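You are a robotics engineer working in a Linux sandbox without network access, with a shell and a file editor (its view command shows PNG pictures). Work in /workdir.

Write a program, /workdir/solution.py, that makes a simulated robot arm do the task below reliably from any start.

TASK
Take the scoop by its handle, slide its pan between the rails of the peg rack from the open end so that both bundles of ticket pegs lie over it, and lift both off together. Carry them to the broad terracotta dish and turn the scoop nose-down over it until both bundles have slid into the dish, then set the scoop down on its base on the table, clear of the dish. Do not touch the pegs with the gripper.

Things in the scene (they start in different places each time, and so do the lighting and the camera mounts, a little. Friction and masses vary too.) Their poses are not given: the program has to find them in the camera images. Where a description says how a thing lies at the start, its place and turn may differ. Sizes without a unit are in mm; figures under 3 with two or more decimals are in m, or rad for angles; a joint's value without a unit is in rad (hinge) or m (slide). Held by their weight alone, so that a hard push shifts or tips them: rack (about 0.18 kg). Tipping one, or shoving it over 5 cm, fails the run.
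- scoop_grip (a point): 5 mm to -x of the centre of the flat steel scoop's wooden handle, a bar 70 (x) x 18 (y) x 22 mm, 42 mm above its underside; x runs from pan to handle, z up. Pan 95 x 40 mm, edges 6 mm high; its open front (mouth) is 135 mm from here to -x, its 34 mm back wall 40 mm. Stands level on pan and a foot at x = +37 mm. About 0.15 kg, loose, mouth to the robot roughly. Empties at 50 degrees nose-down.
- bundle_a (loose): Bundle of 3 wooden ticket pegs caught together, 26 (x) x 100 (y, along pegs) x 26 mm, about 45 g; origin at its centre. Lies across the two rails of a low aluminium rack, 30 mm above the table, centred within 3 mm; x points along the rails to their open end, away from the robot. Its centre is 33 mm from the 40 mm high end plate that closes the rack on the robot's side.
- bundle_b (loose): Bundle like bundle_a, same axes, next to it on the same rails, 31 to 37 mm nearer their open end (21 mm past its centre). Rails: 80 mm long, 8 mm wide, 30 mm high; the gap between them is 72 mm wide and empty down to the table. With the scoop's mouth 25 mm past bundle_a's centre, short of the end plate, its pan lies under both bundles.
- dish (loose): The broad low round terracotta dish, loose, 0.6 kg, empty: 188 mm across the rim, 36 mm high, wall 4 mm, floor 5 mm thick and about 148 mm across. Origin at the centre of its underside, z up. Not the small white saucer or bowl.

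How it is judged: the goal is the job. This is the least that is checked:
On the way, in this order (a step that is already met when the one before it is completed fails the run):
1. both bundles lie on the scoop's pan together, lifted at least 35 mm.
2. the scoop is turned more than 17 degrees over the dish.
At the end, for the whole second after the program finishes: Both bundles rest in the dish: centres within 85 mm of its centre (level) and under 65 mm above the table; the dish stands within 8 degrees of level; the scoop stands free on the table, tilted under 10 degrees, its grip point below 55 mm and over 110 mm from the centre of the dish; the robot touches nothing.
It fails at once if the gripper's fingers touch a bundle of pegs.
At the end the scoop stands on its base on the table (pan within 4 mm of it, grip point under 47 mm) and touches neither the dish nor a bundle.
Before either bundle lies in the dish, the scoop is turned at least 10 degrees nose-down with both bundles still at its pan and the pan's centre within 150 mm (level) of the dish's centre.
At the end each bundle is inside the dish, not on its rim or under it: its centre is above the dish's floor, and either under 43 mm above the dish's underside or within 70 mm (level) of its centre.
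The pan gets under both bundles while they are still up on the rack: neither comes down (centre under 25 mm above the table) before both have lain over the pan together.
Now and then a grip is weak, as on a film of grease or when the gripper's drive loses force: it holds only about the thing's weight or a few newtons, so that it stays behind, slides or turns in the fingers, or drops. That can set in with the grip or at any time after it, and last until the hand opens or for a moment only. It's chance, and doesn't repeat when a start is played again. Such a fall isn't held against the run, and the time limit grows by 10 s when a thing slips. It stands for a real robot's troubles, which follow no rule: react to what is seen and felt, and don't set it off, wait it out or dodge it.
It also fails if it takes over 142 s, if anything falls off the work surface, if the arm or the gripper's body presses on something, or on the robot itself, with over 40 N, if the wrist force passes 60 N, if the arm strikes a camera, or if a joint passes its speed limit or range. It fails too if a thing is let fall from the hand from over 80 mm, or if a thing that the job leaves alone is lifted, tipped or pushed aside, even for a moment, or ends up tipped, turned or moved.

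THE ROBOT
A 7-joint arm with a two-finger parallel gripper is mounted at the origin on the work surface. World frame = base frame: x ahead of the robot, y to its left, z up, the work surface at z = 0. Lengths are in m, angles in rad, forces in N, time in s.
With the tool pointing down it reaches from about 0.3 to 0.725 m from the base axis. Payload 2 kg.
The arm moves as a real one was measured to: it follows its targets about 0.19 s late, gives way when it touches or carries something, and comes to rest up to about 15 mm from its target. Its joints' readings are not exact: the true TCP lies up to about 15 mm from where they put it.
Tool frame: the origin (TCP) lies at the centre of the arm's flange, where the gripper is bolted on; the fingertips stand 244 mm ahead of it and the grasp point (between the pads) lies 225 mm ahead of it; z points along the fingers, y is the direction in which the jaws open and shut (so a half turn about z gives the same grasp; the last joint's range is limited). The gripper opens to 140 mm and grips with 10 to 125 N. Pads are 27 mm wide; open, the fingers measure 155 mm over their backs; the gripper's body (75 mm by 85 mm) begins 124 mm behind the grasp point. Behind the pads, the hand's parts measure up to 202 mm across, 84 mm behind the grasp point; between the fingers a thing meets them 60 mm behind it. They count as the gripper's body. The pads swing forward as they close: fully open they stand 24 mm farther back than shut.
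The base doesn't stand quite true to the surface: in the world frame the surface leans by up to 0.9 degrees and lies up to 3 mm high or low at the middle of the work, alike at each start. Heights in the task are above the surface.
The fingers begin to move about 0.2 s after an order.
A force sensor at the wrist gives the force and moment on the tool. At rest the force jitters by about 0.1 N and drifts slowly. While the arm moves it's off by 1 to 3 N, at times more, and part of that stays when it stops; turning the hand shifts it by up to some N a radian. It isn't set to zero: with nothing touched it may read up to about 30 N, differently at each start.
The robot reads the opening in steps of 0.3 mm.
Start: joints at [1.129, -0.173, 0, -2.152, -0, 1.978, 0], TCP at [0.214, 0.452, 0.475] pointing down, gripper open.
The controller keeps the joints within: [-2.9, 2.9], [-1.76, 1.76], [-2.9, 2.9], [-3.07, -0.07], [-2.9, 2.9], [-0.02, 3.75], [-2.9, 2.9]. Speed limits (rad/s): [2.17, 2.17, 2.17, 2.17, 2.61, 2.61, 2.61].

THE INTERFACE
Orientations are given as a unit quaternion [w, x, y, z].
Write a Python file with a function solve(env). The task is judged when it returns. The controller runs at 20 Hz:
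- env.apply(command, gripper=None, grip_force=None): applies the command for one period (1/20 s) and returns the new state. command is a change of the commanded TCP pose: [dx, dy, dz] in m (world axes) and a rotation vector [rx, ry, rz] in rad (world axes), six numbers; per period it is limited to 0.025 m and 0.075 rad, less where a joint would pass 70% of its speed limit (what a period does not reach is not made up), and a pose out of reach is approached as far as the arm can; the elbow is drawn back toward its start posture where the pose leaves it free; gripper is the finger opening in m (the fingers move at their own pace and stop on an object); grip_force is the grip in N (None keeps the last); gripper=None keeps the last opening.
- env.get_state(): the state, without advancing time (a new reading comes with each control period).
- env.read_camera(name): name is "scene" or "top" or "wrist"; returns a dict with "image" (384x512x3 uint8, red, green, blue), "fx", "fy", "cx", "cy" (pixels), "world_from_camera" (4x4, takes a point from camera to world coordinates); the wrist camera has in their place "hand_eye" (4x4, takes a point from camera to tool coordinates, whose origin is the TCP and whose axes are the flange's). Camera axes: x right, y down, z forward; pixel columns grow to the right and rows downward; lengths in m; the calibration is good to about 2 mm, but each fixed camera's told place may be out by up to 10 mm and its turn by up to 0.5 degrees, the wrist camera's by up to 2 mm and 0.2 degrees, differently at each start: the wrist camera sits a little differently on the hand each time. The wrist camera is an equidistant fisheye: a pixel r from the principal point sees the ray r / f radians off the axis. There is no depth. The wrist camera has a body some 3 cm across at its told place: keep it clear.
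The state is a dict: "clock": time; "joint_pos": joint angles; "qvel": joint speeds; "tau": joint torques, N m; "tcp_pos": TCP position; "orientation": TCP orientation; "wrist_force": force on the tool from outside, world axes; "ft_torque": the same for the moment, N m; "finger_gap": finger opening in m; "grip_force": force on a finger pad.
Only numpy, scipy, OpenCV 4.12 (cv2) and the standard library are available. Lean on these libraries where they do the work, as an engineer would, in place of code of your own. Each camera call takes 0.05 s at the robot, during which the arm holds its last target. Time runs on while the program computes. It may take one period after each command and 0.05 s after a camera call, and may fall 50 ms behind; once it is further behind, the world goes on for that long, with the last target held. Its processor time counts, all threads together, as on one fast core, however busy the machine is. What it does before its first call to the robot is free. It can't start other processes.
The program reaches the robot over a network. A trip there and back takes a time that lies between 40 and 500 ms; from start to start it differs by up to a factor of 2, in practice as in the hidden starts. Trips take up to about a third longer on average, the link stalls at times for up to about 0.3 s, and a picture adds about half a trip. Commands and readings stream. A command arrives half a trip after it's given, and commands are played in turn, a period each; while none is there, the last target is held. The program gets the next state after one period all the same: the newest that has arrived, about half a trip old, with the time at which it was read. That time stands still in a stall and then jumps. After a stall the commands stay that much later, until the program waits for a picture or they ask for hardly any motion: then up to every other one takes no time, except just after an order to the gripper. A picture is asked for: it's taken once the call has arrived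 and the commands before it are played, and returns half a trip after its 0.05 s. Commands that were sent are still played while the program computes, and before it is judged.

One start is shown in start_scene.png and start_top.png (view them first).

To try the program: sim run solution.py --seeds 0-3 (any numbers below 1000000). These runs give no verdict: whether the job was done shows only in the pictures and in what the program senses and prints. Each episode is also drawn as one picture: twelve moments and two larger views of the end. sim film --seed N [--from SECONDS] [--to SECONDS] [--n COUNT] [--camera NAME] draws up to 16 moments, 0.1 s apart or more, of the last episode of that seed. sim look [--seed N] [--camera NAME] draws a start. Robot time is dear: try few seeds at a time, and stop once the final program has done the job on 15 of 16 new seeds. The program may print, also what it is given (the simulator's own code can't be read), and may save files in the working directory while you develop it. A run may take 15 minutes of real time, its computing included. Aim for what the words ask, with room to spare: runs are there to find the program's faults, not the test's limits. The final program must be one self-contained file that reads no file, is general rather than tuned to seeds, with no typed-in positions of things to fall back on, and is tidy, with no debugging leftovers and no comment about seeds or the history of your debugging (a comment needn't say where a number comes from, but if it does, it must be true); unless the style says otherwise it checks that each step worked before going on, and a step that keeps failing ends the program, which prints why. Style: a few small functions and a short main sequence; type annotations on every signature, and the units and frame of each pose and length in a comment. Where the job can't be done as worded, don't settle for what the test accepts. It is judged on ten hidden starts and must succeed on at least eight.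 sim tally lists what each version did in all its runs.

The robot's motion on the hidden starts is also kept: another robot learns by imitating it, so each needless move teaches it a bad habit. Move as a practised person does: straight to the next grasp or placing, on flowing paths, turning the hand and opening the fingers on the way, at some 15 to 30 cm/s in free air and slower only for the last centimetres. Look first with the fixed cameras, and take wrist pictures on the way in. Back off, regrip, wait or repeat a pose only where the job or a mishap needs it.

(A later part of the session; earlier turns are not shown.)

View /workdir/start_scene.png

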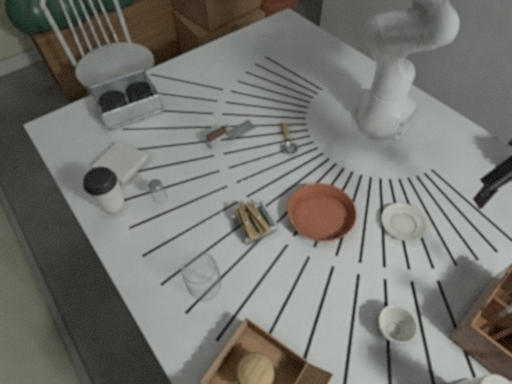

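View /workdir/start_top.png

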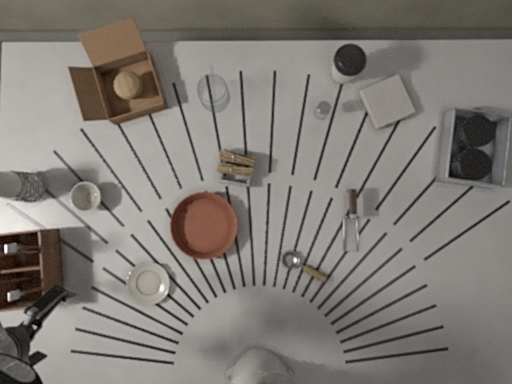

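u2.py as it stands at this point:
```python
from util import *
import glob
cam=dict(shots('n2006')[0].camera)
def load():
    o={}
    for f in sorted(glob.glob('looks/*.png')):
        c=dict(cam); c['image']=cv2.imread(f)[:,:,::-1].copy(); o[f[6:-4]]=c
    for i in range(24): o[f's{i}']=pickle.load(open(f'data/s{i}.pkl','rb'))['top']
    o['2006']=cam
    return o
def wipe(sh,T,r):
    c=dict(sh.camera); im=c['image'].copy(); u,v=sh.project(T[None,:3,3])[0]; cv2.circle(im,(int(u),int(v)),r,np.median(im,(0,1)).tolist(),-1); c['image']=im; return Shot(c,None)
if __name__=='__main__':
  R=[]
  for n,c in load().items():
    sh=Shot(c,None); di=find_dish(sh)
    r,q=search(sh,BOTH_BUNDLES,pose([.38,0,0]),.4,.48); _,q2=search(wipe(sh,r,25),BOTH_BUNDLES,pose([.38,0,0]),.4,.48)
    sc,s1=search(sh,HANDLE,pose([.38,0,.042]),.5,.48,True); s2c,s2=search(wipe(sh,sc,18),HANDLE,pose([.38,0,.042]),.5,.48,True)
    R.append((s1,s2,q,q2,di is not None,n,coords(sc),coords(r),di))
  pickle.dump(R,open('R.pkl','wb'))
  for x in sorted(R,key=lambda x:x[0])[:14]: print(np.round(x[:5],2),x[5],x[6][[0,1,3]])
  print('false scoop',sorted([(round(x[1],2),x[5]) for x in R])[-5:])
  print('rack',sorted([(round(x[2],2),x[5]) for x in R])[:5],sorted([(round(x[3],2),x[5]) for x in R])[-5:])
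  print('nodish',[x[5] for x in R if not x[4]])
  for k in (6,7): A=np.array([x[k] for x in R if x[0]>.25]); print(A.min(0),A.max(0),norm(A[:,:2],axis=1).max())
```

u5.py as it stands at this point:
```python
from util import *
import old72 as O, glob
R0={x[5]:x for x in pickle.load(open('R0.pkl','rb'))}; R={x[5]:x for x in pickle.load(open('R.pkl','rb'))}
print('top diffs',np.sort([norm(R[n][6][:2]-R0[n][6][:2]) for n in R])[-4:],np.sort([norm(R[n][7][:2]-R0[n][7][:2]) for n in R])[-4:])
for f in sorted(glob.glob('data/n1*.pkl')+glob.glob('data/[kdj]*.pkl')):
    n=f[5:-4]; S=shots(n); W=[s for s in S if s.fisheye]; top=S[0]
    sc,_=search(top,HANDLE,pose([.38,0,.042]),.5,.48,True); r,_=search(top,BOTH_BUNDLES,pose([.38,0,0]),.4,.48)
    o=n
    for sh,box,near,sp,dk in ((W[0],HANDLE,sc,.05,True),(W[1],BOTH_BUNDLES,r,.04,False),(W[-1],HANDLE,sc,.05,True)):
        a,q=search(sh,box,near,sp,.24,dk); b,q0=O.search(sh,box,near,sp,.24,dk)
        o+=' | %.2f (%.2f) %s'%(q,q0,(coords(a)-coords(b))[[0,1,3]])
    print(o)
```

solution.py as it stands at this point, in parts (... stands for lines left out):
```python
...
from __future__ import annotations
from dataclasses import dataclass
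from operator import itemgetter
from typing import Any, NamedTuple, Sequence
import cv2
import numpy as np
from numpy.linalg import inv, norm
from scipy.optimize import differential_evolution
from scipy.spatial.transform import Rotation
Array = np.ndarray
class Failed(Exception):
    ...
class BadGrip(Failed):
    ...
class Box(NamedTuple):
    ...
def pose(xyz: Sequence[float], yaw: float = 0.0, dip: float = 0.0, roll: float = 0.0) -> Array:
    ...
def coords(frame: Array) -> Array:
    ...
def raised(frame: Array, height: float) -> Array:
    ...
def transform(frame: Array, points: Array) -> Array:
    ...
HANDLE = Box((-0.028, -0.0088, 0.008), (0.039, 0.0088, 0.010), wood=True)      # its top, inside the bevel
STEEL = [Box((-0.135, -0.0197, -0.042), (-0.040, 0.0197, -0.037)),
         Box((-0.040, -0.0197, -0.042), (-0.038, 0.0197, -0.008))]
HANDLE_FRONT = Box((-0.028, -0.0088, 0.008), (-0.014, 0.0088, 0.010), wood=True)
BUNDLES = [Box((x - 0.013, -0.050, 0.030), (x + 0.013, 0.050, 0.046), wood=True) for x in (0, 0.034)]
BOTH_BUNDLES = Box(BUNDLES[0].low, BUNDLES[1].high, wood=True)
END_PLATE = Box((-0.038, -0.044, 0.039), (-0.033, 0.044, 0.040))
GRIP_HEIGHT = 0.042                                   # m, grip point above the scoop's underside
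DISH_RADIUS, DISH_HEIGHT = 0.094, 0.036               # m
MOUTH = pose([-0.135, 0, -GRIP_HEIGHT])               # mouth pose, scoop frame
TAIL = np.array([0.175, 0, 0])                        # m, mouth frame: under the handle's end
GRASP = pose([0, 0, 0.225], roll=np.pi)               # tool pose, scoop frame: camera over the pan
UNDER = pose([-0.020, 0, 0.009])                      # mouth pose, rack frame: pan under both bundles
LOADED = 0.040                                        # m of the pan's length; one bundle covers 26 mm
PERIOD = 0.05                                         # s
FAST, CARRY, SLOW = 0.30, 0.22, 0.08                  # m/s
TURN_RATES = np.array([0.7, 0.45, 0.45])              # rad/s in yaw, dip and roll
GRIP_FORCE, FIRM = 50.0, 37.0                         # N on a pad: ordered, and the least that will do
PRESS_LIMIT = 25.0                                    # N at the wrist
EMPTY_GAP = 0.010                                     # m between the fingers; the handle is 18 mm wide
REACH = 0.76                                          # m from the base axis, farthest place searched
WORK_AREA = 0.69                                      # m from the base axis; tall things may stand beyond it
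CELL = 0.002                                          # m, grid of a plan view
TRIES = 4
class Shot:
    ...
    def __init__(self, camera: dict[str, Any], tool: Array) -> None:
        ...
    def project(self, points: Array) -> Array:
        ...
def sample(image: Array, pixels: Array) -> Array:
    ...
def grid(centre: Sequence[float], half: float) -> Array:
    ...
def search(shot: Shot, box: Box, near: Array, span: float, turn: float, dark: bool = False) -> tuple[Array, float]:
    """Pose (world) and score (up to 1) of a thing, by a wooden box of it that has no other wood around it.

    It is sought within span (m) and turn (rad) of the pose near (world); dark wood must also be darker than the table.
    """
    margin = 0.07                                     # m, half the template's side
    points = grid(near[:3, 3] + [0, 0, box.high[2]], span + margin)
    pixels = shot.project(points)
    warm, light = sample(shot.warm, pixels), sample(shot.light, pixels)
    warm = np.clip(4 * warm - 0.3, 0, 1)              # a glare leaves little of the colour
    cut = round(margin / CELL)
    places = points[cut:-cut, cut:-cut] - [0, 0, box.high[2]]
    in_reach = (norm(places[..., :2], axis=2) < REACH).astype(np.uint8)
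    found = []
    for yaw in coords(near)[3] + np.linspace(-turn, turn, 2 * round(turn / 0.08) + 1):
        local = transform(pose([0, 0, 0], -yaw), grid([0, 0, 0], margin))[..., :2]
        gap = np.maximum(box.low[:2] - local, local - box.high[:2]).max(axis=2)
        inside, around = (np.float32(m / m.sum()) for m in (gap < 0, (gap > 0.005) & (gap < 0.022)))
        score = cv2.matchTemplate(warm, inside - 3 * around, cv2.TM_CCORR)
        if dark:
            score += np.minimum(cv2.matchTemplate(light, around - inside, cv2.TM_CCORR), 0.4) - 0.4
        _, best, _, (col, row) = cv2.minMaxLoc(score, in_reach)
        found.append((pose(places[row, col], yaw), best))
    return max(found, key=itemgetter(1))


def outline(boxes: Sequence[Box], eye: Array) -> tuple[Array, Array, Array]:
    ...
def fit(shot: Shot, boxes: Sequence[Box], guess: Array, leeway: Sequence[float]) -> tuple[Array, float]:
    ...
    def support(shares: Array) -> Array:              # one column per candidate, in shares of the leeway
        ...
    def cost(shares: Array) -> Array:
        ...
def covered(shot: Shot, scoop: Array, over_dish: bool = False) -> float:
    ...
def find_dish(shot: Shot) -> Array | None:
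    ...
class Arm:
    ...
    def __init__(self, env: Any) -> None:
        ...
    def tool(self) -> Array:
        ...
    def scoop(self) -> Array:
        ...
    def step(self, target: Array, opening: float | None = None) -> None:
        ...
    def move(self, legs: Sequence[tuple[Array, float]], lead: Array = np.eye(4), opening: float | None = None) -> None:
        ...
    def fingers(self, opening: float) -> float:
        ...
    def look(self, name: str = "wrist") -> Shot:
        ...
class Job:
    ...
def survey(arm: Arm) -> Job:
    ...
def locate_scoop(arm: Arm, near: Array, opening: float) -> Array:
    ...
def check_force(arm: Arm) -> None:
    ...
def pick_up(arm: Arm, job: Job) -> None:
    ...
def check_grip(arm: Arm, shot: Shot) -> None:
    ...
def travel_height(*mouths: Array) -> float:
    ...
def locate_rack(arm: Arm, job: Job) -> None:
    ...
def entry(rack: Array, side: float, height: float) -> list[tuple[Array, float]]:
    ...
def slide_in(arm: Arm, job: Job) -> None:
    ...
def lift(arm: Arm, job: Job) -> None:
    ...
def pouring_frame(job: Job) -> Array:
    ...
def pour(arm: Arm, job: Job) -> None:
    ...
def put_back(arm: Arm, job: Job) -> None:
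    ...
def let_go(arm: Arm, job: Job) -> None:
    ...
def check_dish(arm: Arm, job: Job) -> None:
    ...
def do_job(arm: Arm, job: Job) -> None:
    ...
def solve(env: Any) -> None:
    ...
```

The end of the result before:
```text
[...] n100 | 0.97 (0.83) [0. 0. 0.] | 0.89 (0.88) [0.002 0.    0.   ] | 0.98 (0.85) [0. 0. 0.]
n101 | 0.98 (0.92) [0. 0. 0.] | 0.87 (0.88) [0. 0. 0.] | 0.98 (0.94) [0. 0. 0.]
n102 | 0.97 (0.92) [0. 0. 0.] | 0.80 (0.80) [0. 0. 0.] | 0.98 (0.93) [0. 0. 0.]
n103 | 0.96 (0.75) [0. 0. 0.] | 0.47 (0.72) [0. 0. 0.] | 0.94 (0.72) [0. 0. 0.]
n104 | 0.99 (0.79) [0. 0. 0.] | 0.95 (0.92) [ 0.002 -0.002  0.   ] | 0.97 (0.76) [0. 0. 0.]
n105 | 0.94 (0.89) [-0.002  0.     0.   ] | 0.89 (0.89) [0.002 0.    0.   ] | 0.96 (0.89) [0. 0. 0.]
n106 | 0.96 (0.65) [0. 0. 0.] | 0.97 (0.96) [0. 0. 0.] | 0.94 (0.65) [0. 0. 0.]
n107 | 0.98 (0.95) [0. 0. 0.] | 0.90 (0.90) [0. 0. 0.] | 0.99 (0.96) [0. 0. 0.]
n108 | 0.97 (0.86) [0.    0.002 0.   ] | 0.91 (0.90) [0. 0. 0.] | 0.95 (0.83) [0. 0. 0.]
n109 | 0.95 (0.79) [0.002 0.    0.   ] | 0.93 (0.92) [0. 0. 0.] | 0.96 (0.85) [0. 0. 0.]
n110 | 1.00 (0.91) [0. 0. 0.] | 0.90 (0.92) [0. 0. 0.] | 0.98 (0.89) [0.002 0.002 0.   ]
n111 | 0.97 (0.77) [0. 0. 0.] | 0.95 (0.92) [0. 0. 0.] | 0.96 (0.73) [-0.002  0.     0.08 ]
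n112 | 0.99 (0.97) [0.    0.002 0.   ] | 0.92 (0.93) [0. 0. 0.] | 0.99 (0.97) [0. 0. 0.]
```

```bash
cd /workdir && python3 - <<'E'
s=open('solution.py').read()
s=s.replace("    warm = np.clip(4 * warm - 0.3, 0, 1)              # a glare leaves little of the colour\n",
"    gain, penalty = (4, 3) if dark else (2, 2)        # a glare leaves dark wood little of its colour\n    warm = np.clip(gain * (warm - 0.09), 0, 1)\n")
s=s.replace("inside - 3 * around","inside - penalty * around")
open('solution.py','w').write(s)
E
python3 u2.py | sed -n '1,3p;15,30p'; python3 u5.py; diff old72.py solution.py
```

View /workdir/pics/film_72_2001.png

View /workdir/pics/film_72_2007.png

View /workdir/pics/film_72_2002.png

```text
[0.6  0.   0.94 0.33 1.  ] 2006 [ 0.558  0.332 -0.16 ]
[0.79 0.   0.93 0.28 1.  ] 3055 [ 0.436 -0.216 -0.24 ]
[ 0.81 -0.    0.93  0.3   1.  ] 3080 [ 0.646 -0.122  0.32 ]
false scoop [(0.15, '3014'), (0.16, '3021'), (0.19, '3095'), (0.2, '3046'), (0.2, '3062')]
rack [(0.85, '3004'), (0.85, '3011'), (0.85, 's11'), (0.87, 's7'), (0.88, '3079')] [(0.34, 's2'), (0.35, '3037'), (0.35, '3079'), (0.36, '3023'), (0.37, '3002')]
nodish []
[ 0.432 -0.416  0.042 -0.48  -0.     0.   ] [ 0.684  0.43   0.042  0.48  -0.     0.   ] 0.7261873036620786
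[ 0.384 -0.144  0.    -0.48  -0.     0.   ] [ 0.616  0.142  0.     0.48  -0.     0.   ] 0.6181909090240651
top diffs [0.0028 0.0028 0.004  0.2312] [0.    0.002 0.002 0.002]
d14 | 0.90 (0.51) [0.   0.   0.08] | 0.87 (0.87) [0. 0. 0.] | 0.90 (0.51) [0.   0.   0.08]
d20 | 0.98 (0.88) [-0.002  0.     0.   ] | 0.92 (0.93) [0. 0. 0.] | 0.95 (0.88) [ 0.     0.002 -0.08 ]
j2 | 0.97 (0.91) [0.002 0.    0.08 ] | 0.93 (0.92) [0. 0. 0.] | 0.00 (-0.16) [ 0.002 -0.002  0.   ]
j3 | 0.99 (0.96) [0. 0. 0.] | 0.87 (0.87) [0. 0. 0.] | -0.25 (-0.45) [0. 0. 0.]
k0 | 0.98 (0.96) [0. 0. 0.] | 0.93 (0.93) [ 0.    -0.002  0.   ] | -0.13 (-0.33) [0. 0. 0.]
k12 | 0.97 (0.90) [0. 0. 0.] | 0.90 (0.90) [0. 0. 0.] | 0.96 (0.91) [0. 0. 0.]
k2 | 0.99 (0.92) [0. 0. 0.] | 0.93 (0.93) [0. 0. 0.] | 0.98 (0.88) [0. 0. 0.]
k9 | 0.99 (0.75) [0. 0. 0.] | 0.93 (0.93) [0. 0. 0.] | -0.08 (-0.28) [0. 0. 0.]
n100 | 0.96 (0.83) [0. 0. 0.] | 0.88 (0.88) [0. 0. 0.] | 0.97 (0.85) [0. 0. 0.]
n101 | 0.97 (0.92) [0. 0. 0.] | 0.88 (0.88) [0. 0. 0.] | 0.98 (0.94) [0. 0. 0.]
n102 | 0.96 (0.92) [0. 0. 0.] | 0.80 (0.80) [0. 0. 0.] | 0.98 (0.93) [0. 0. 0.]
n103 | 0.95 (0.75) [0. 0. 0.] | 0.71 (0.72) [0. 0. 0.] | 0.94 (0.72) [0. 0. 0.]
n104 | 0.99 (0.79) [0. 0. 0.] | 0.92 (0.92) [0. 0. 0.] | 0.96 (0.76) [0. 0. 0.]
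n105 | 0.93 (0.89) [-0.002  0.     0.   ] | 0.89 (0.89) [0. 0. 0.] | 0.95 (0.89) [0. 0. 0.]
n106 | 0.96 (0.65) [0. 0. 0.] | 0.96 (0.96) [0. 0. 0.] | 0.94 (0.65) [0. 0. 0.]
n107 | 0.98 (0.95) [0. 0. 0.] | 0.90 (0.90) [0. 0. 0.] | 0.98 (0.96) [0. 0. 0.]
n108 | 0.97 (0.86) [0.    0.002 0.   ] | 0.90 (0.90) [0. 0. 0.] | 0.94 (0.83) [0. 0. 0.]
n109 | 0.95 (0.79) [0.002 0.    0.   ] | 0.92 (0.92) [0. 0. 0.] | 0.95 (0.85) [0. 0. 0.]
n110 | 0.99 (0.91) [0. 0. 0.] | 0.92 (0.92) [0. 0. 0.] | 0.97 (0.89) [0.002 0.002 0.   ]
n111 | 0.97 (0.77) [0. 0. 0.] | 0.92 (0.92) [0. 0. 0.] | 0.95 (0.73) [-0.002  0.     0.08 ]
n112 | 0.99 (0.97) [0.    0.002 0.   ] | 0.93 (0.93) [0. 0. 0.] | 0.99 (0.97) [0. 0. 0.]
137c137,138
<     warm = np.clip(2 * warm - 0.2, 0, 1)              # a glare leaves little of the colour
---
>     gain, penalty = (4, 3) if dark else (2, 2)        # a glare leaves dark wood little of its colour
>     warm = np.clip(gain * (warm - 0.09), 0, 1)
146c147
<         score = cv2.matchTemplate(warm, inside - 2 * around, cv2.TM_CCORR)
---
>         score = cv2.matchTemplate(warm, inside - penalty * around, cv2.TM_CCORR)
148c149
<             score += np.minimum(cv2.matchTemplate(light, around - inside, cv2.TM_CCORR), 0.6) - 0.6
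---
>             score += np.minimum(cv2.matchTemplate(light, around - inside, cv2.TM_CCORR), 0.4) - 0.4
317c318
<         if scoop_score > 0.25 and rack_score > 0.5 and dish is not None:
---
>         if scoop_score > 0.35 and rack_score > 0.5 and dish is not None:
```

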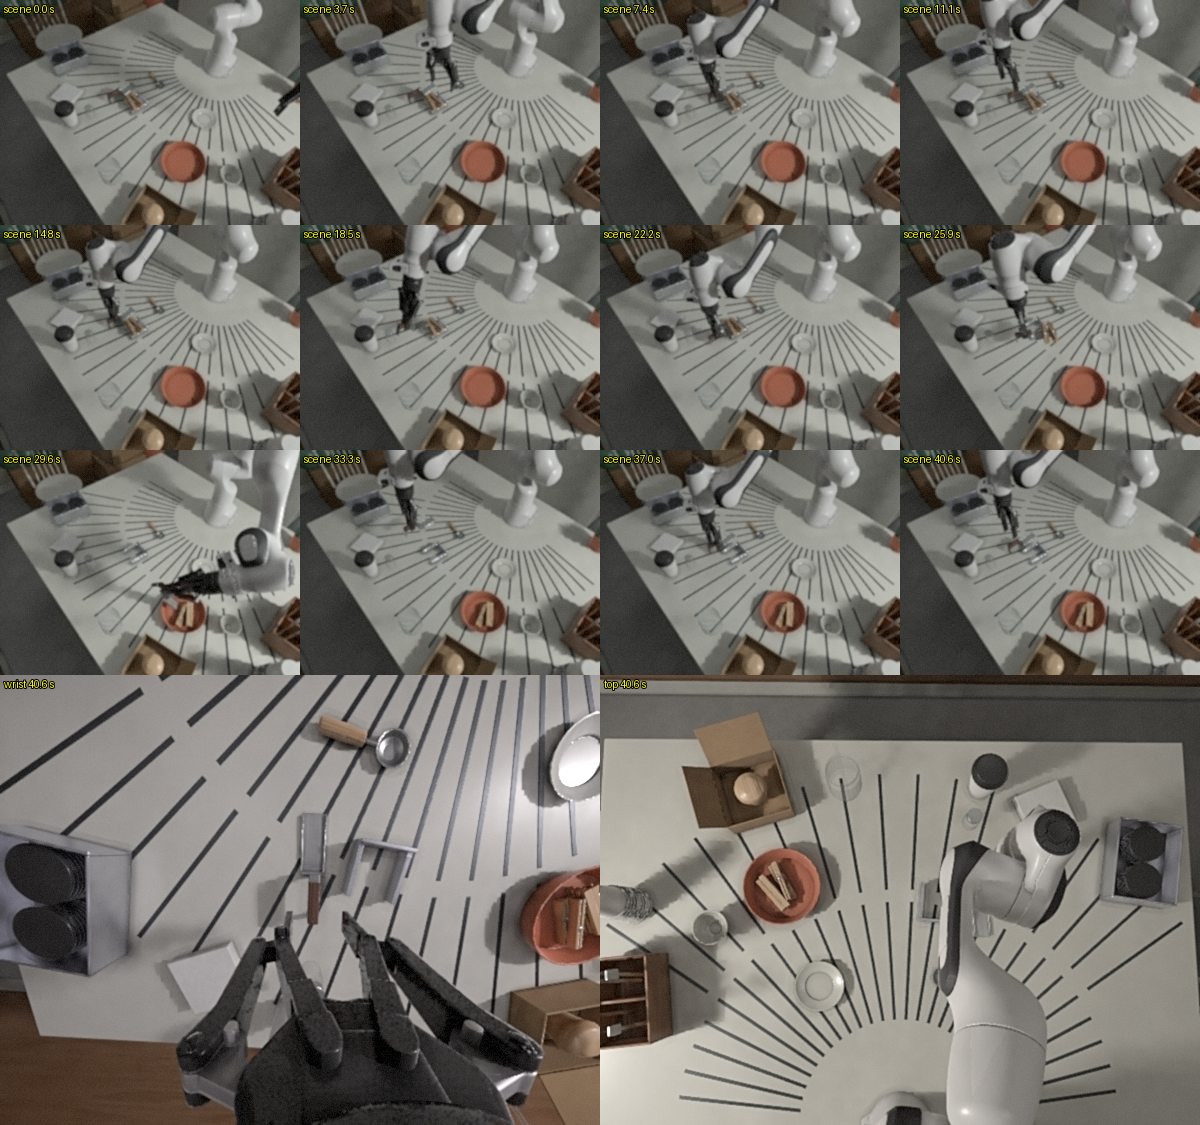

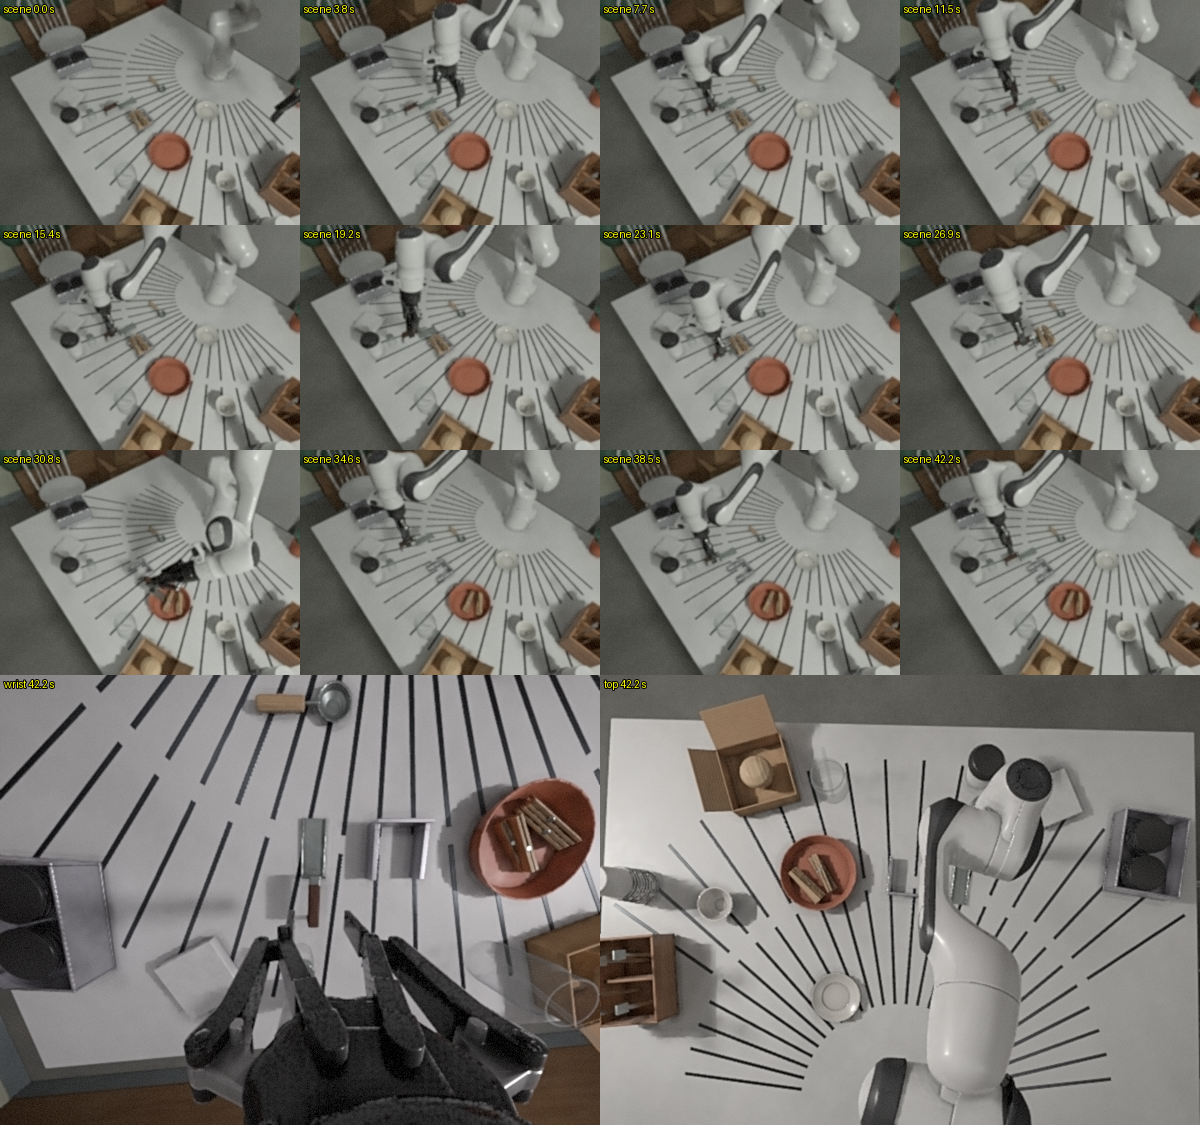

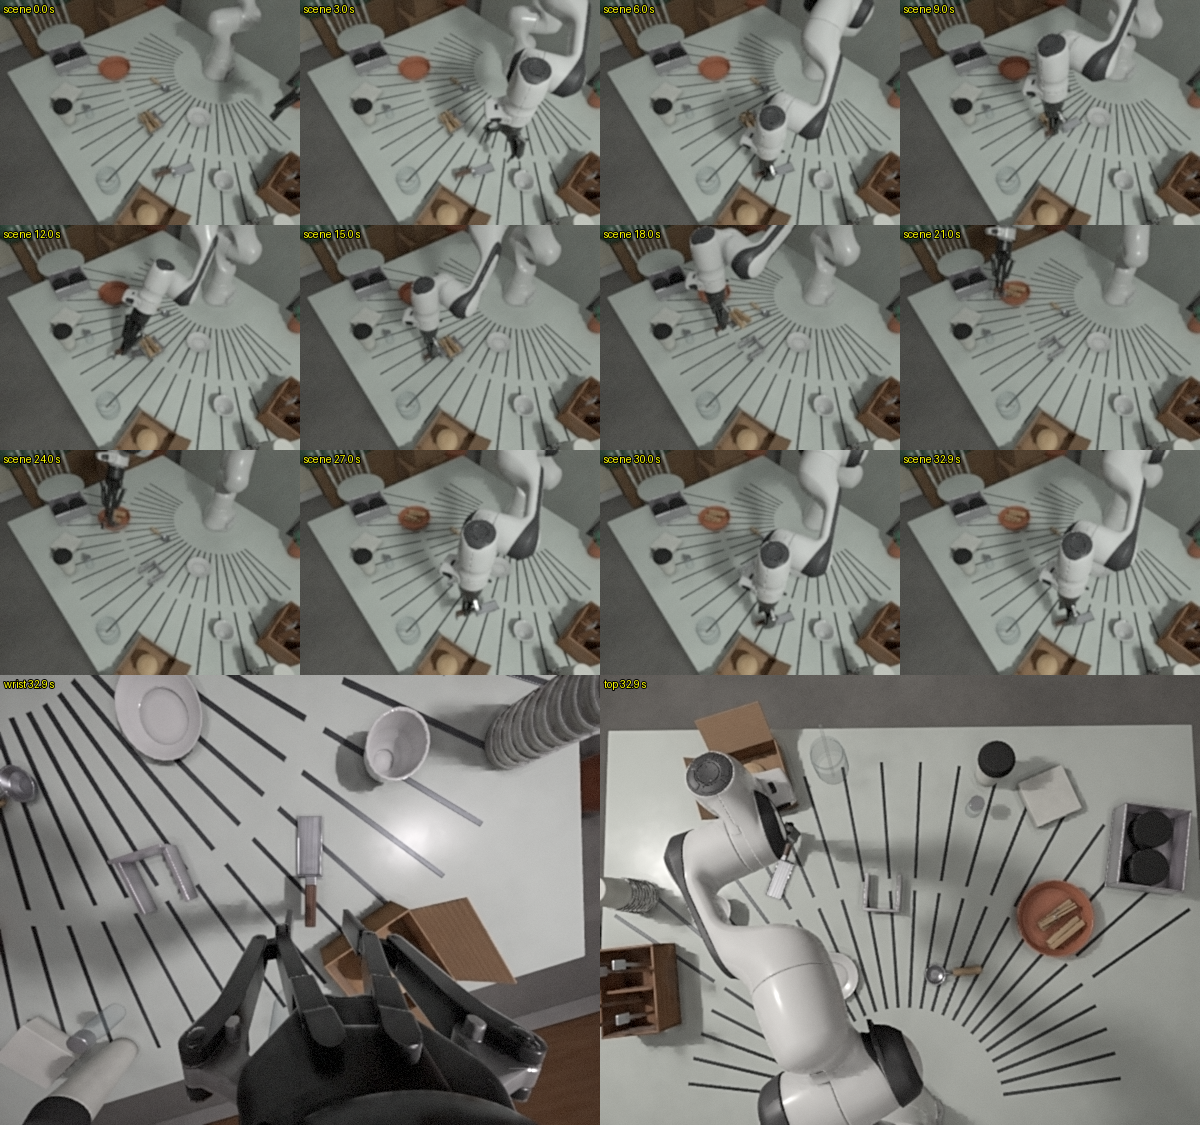

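```bash
cd /workdir && sim film --seed 2001 --from 6 --to 10.5 --n 16 --camera wrist; sim film --seed 2007 --from 6.5 --to 11 --n 16 --camera wrist; sim tally | tail -20
```

```text
picture: /workdir/pics/part_3_2001.png
picture: /workdir/pics/part_4_2007.png
versions 1-7: 39 runs
version 8, dev.py: 2 runs, on seeds 14,20; peak wrist force 5 N, highest fall 24 mm, largest shift of a thing to be left alone 0 mm
version 9, devi.py: 1 runs, on seeds 20; peak wrist force 4 N, highest fall 20 mm, largest shift of a thing to be left alone 0 mm
version 10, devi.py: 1 runs, on seeds 3; peak wrist force 8 N, highest fall 16 mm, largest shift of a thing to be left alone 0 mm
version 11, devi.py: 1 runs, on seeds 2; peak wrist force 4 N, highest fall 10 mm, largest shift of a thing to be left alone 12 mm
version 12, dev.py: 8 runs, on seeds 100-107; peak wrist force 29 N, highest fall 29 mm, largest shift of a thing to be left alone 145 mm
version 13, dev.py: 8 runs, on seeds 101-102,104,108-112; peak wrist force 4 N, highest fall 22 mm, largest shift of a thing to be left alone 0 mm
version 14, devi.py: 1 runs, on seeds 0; peak wrist force 4 N, highest fall 17 mm, largest shift of a thing to be left alone 0 mm
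version 15, devi.py: 1 runs, on seeds 2; peak wrist force 4 N, highest fall 25 mm, largest shift of a thing to be left alone 0 mm
version 16, devi.py: 1 runs, on seeds 9; peak wrist force 6 N, highest fall 41 mm, largest shift of a thing to be left alone 0 mm
version 17, devi.py: 1 runs, on seeds 12; peak wrist force 4 N, highest fall 37 mm, largest shift of a thing to be left alone 0 mm
version 18, solution.py: 8 runs, on seeds 2000-2007; peak wrist force 7 N, highest fall 21 mm, largest shift of a thing to be left alone 0 mm
version 19, dev.py: 1 runs, on seeds 2006; peak wrist force 0 N, highest fall 0 mm, largest shift of a thing to be left alone 0 mm
The program as it stands hasn't run.
```

View /workdir/pics/part_3_2001.png

View /workdir/pics/part_4_2007.png

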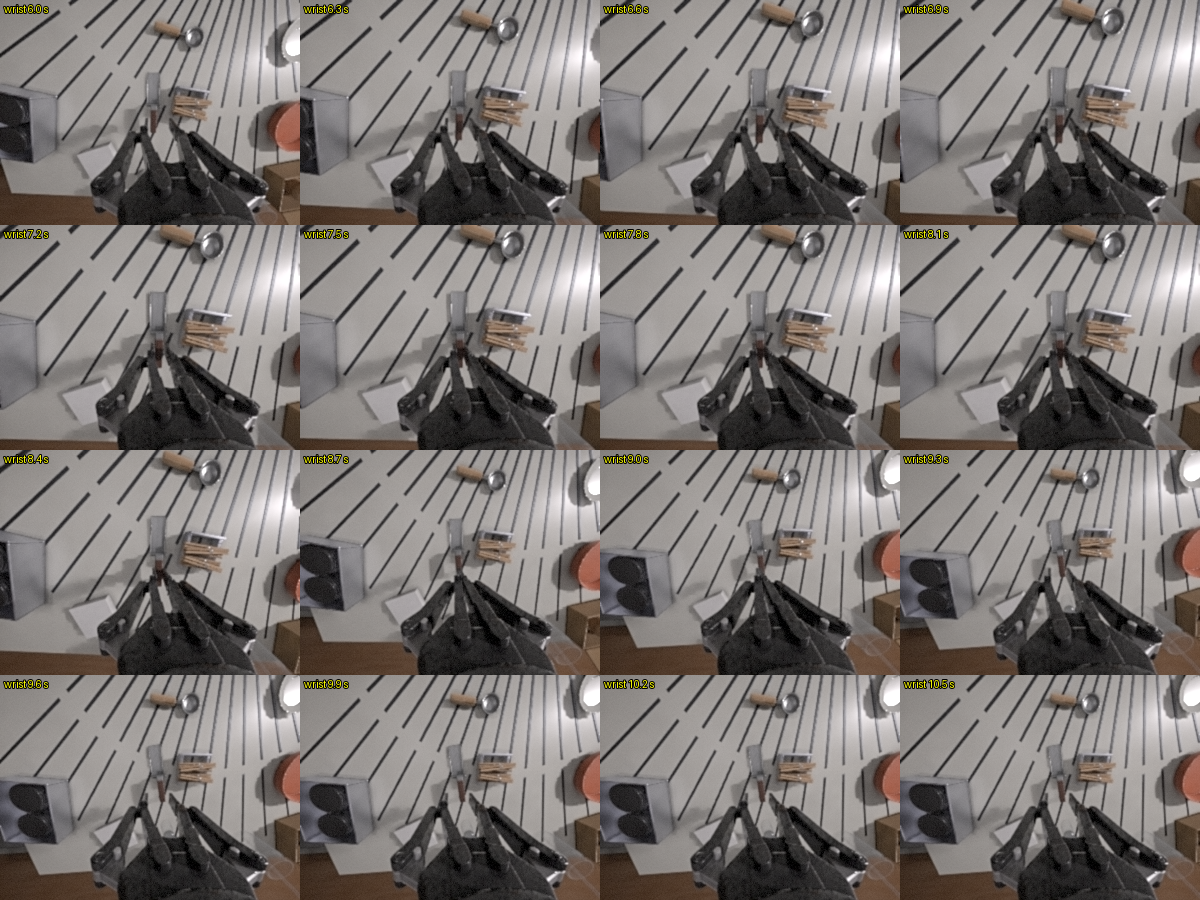

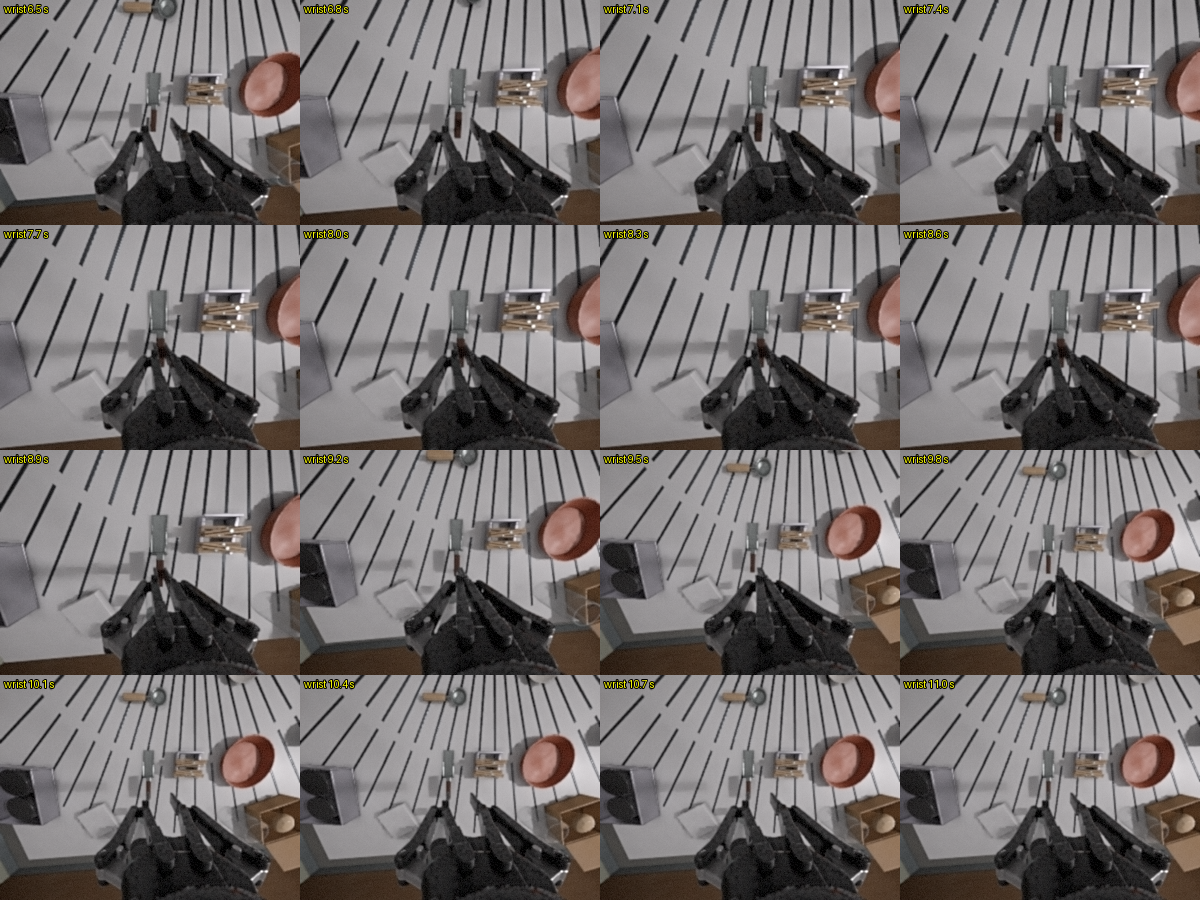

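```bash
cd /workdir && sim run solution.py --seeds 2006; sim run solution.py --seeds 5000-5007; sim tally | tail -3
```

```text
seed 2006: ran (34.62 s, 0.63 s of it while the program computed)
  peaks (forces smoothed over 0.04 s; joint_speed as a share of its limit): {'wrist_N': 3.9, 'joint_speed': 0.65}
  printed:
    Done: the bundles are in the dish and the scoop stands on the table.
seed 2006 drawn, picture: /workdir/pics/film_74_2006.png
1 run
seed 5000: ran (37.73 s, 0.72 s of it while the program computed)
  peaks (forces smoothed over 0.04 s; joint_speed as a share of its limit): {'wrist_N': 4.06, 'joint_speed': 0.61}
  printed:
    Gripping again: the scoop left the fingers.
    Done: the bundles are in the dish and the scoop stands on the table.
seed 5001: ran (31.52 s, 0.71 s of it while the program computed)
  peaks (forces smoothed over 0.04 s; joint_speed as a share of its limit): {'wrist_N': 3.34, 'joint_speed': 0.6}
  printed:
    Done: the bundles are in the dish and the scoop stands on the table.
seed 5002: ran (34.14 s, 0.59 s of it while the program computed)
  peaks (forces smoothed over 0.04 s; joint_speed as a share of its limit): {'wrist_N': 4.31, 'joint_speed': 0.54}
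  printed:
    Done: the bundles are in the dish and the scoop stands on the table.
seed 5003: ran (34.42 s, 0.57 s of it while the program computed)
  peaks (forces smoothed over 0.04 s; joint_speed as a share of its limit): {'wrist_N': 3.41, 'joint_speed': 0.46}
  printed:
    Done: the bundles are in the dish and the scoop stands on the table.
seed 5004: ran (30.95 s, 0.57 s of it while the program computed)
  peaks (forces smoothed over 0.04 s; joint_speed as a share of its limit): {'wrist_N': 3.29, 'joint_speed': 0.55}
  printed:
    Done: the bundles are in the dish and the scoop stands on the table.
seed 5005: ran (33.42 s, 0.53 s of it while the program computed)
  peaks (forces smoothed over 0.04 s; joint_speed as a share of its limit): {'wrist_N': 4.58, 'joint_speed': 0.51}
  printed:
    Done: the bundles are in the dish and the scoop stands on the table.
seed 5006: ran (32.45 s, 0.58 s of it while the program computed)
  peaks (forces smoothed over 0.04 s; joint_speed as a share of its limit): {'wrist_N': 4.12, 'joint_speed': 0.59}
  printed:
    Done: the bundles are in the dish and the scoop stands on the table.
seed 5007: ran (34.83 s, 0.62 s of it while the program computed)
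  peaks (forces smoothed over 0.04 s; joint_speed as a share of its limit): {'wrist_N': 4.13, 'joint_speed': 0.65}
  printed:
    Done: the bundles are in the dish and the scoop stands on the table.
seed 5000 drawn, picture: /workdir/pics/film_82_5000.png
seed 5001 drawn, picture: /workdir/pics/film_82_5001.png
seed 5002 drawn, picture: /workdir/pics/film_82_5002.png
seed 5003 drawn, picture: /workdir/pics/film_82_5003.png
seed 5004 drawn, picture: /workdir/pics/film_82_5004.png
seed 5005 drawn, picture: /workdir/pics/film_82_5005.png
seed 5006 drawn, picture: /workdir/pics/film_82_5006.png
seed 5007 drawn, picture: /workdir/pics/film_82_5007.png
8 run
version 18, solution.py: 8 runs, on seeds 2000-2007; peak wrist force 7 N, highest fall 21 mm, largest shift of a thing to be left alone 0 mm
version 19, dev.py: 1 runs, on seeds 2006; peak wrist force 0 N, highest fall 0 mm, largest shift of a thing to be left alone 0 mm
version 20, solution.py as it stands: 9 runs, on seeds 2006,5000-5007; peak wrist force 5 N, highest fall 24 mm, largest shift of a thing to be left alone 0 mm
```

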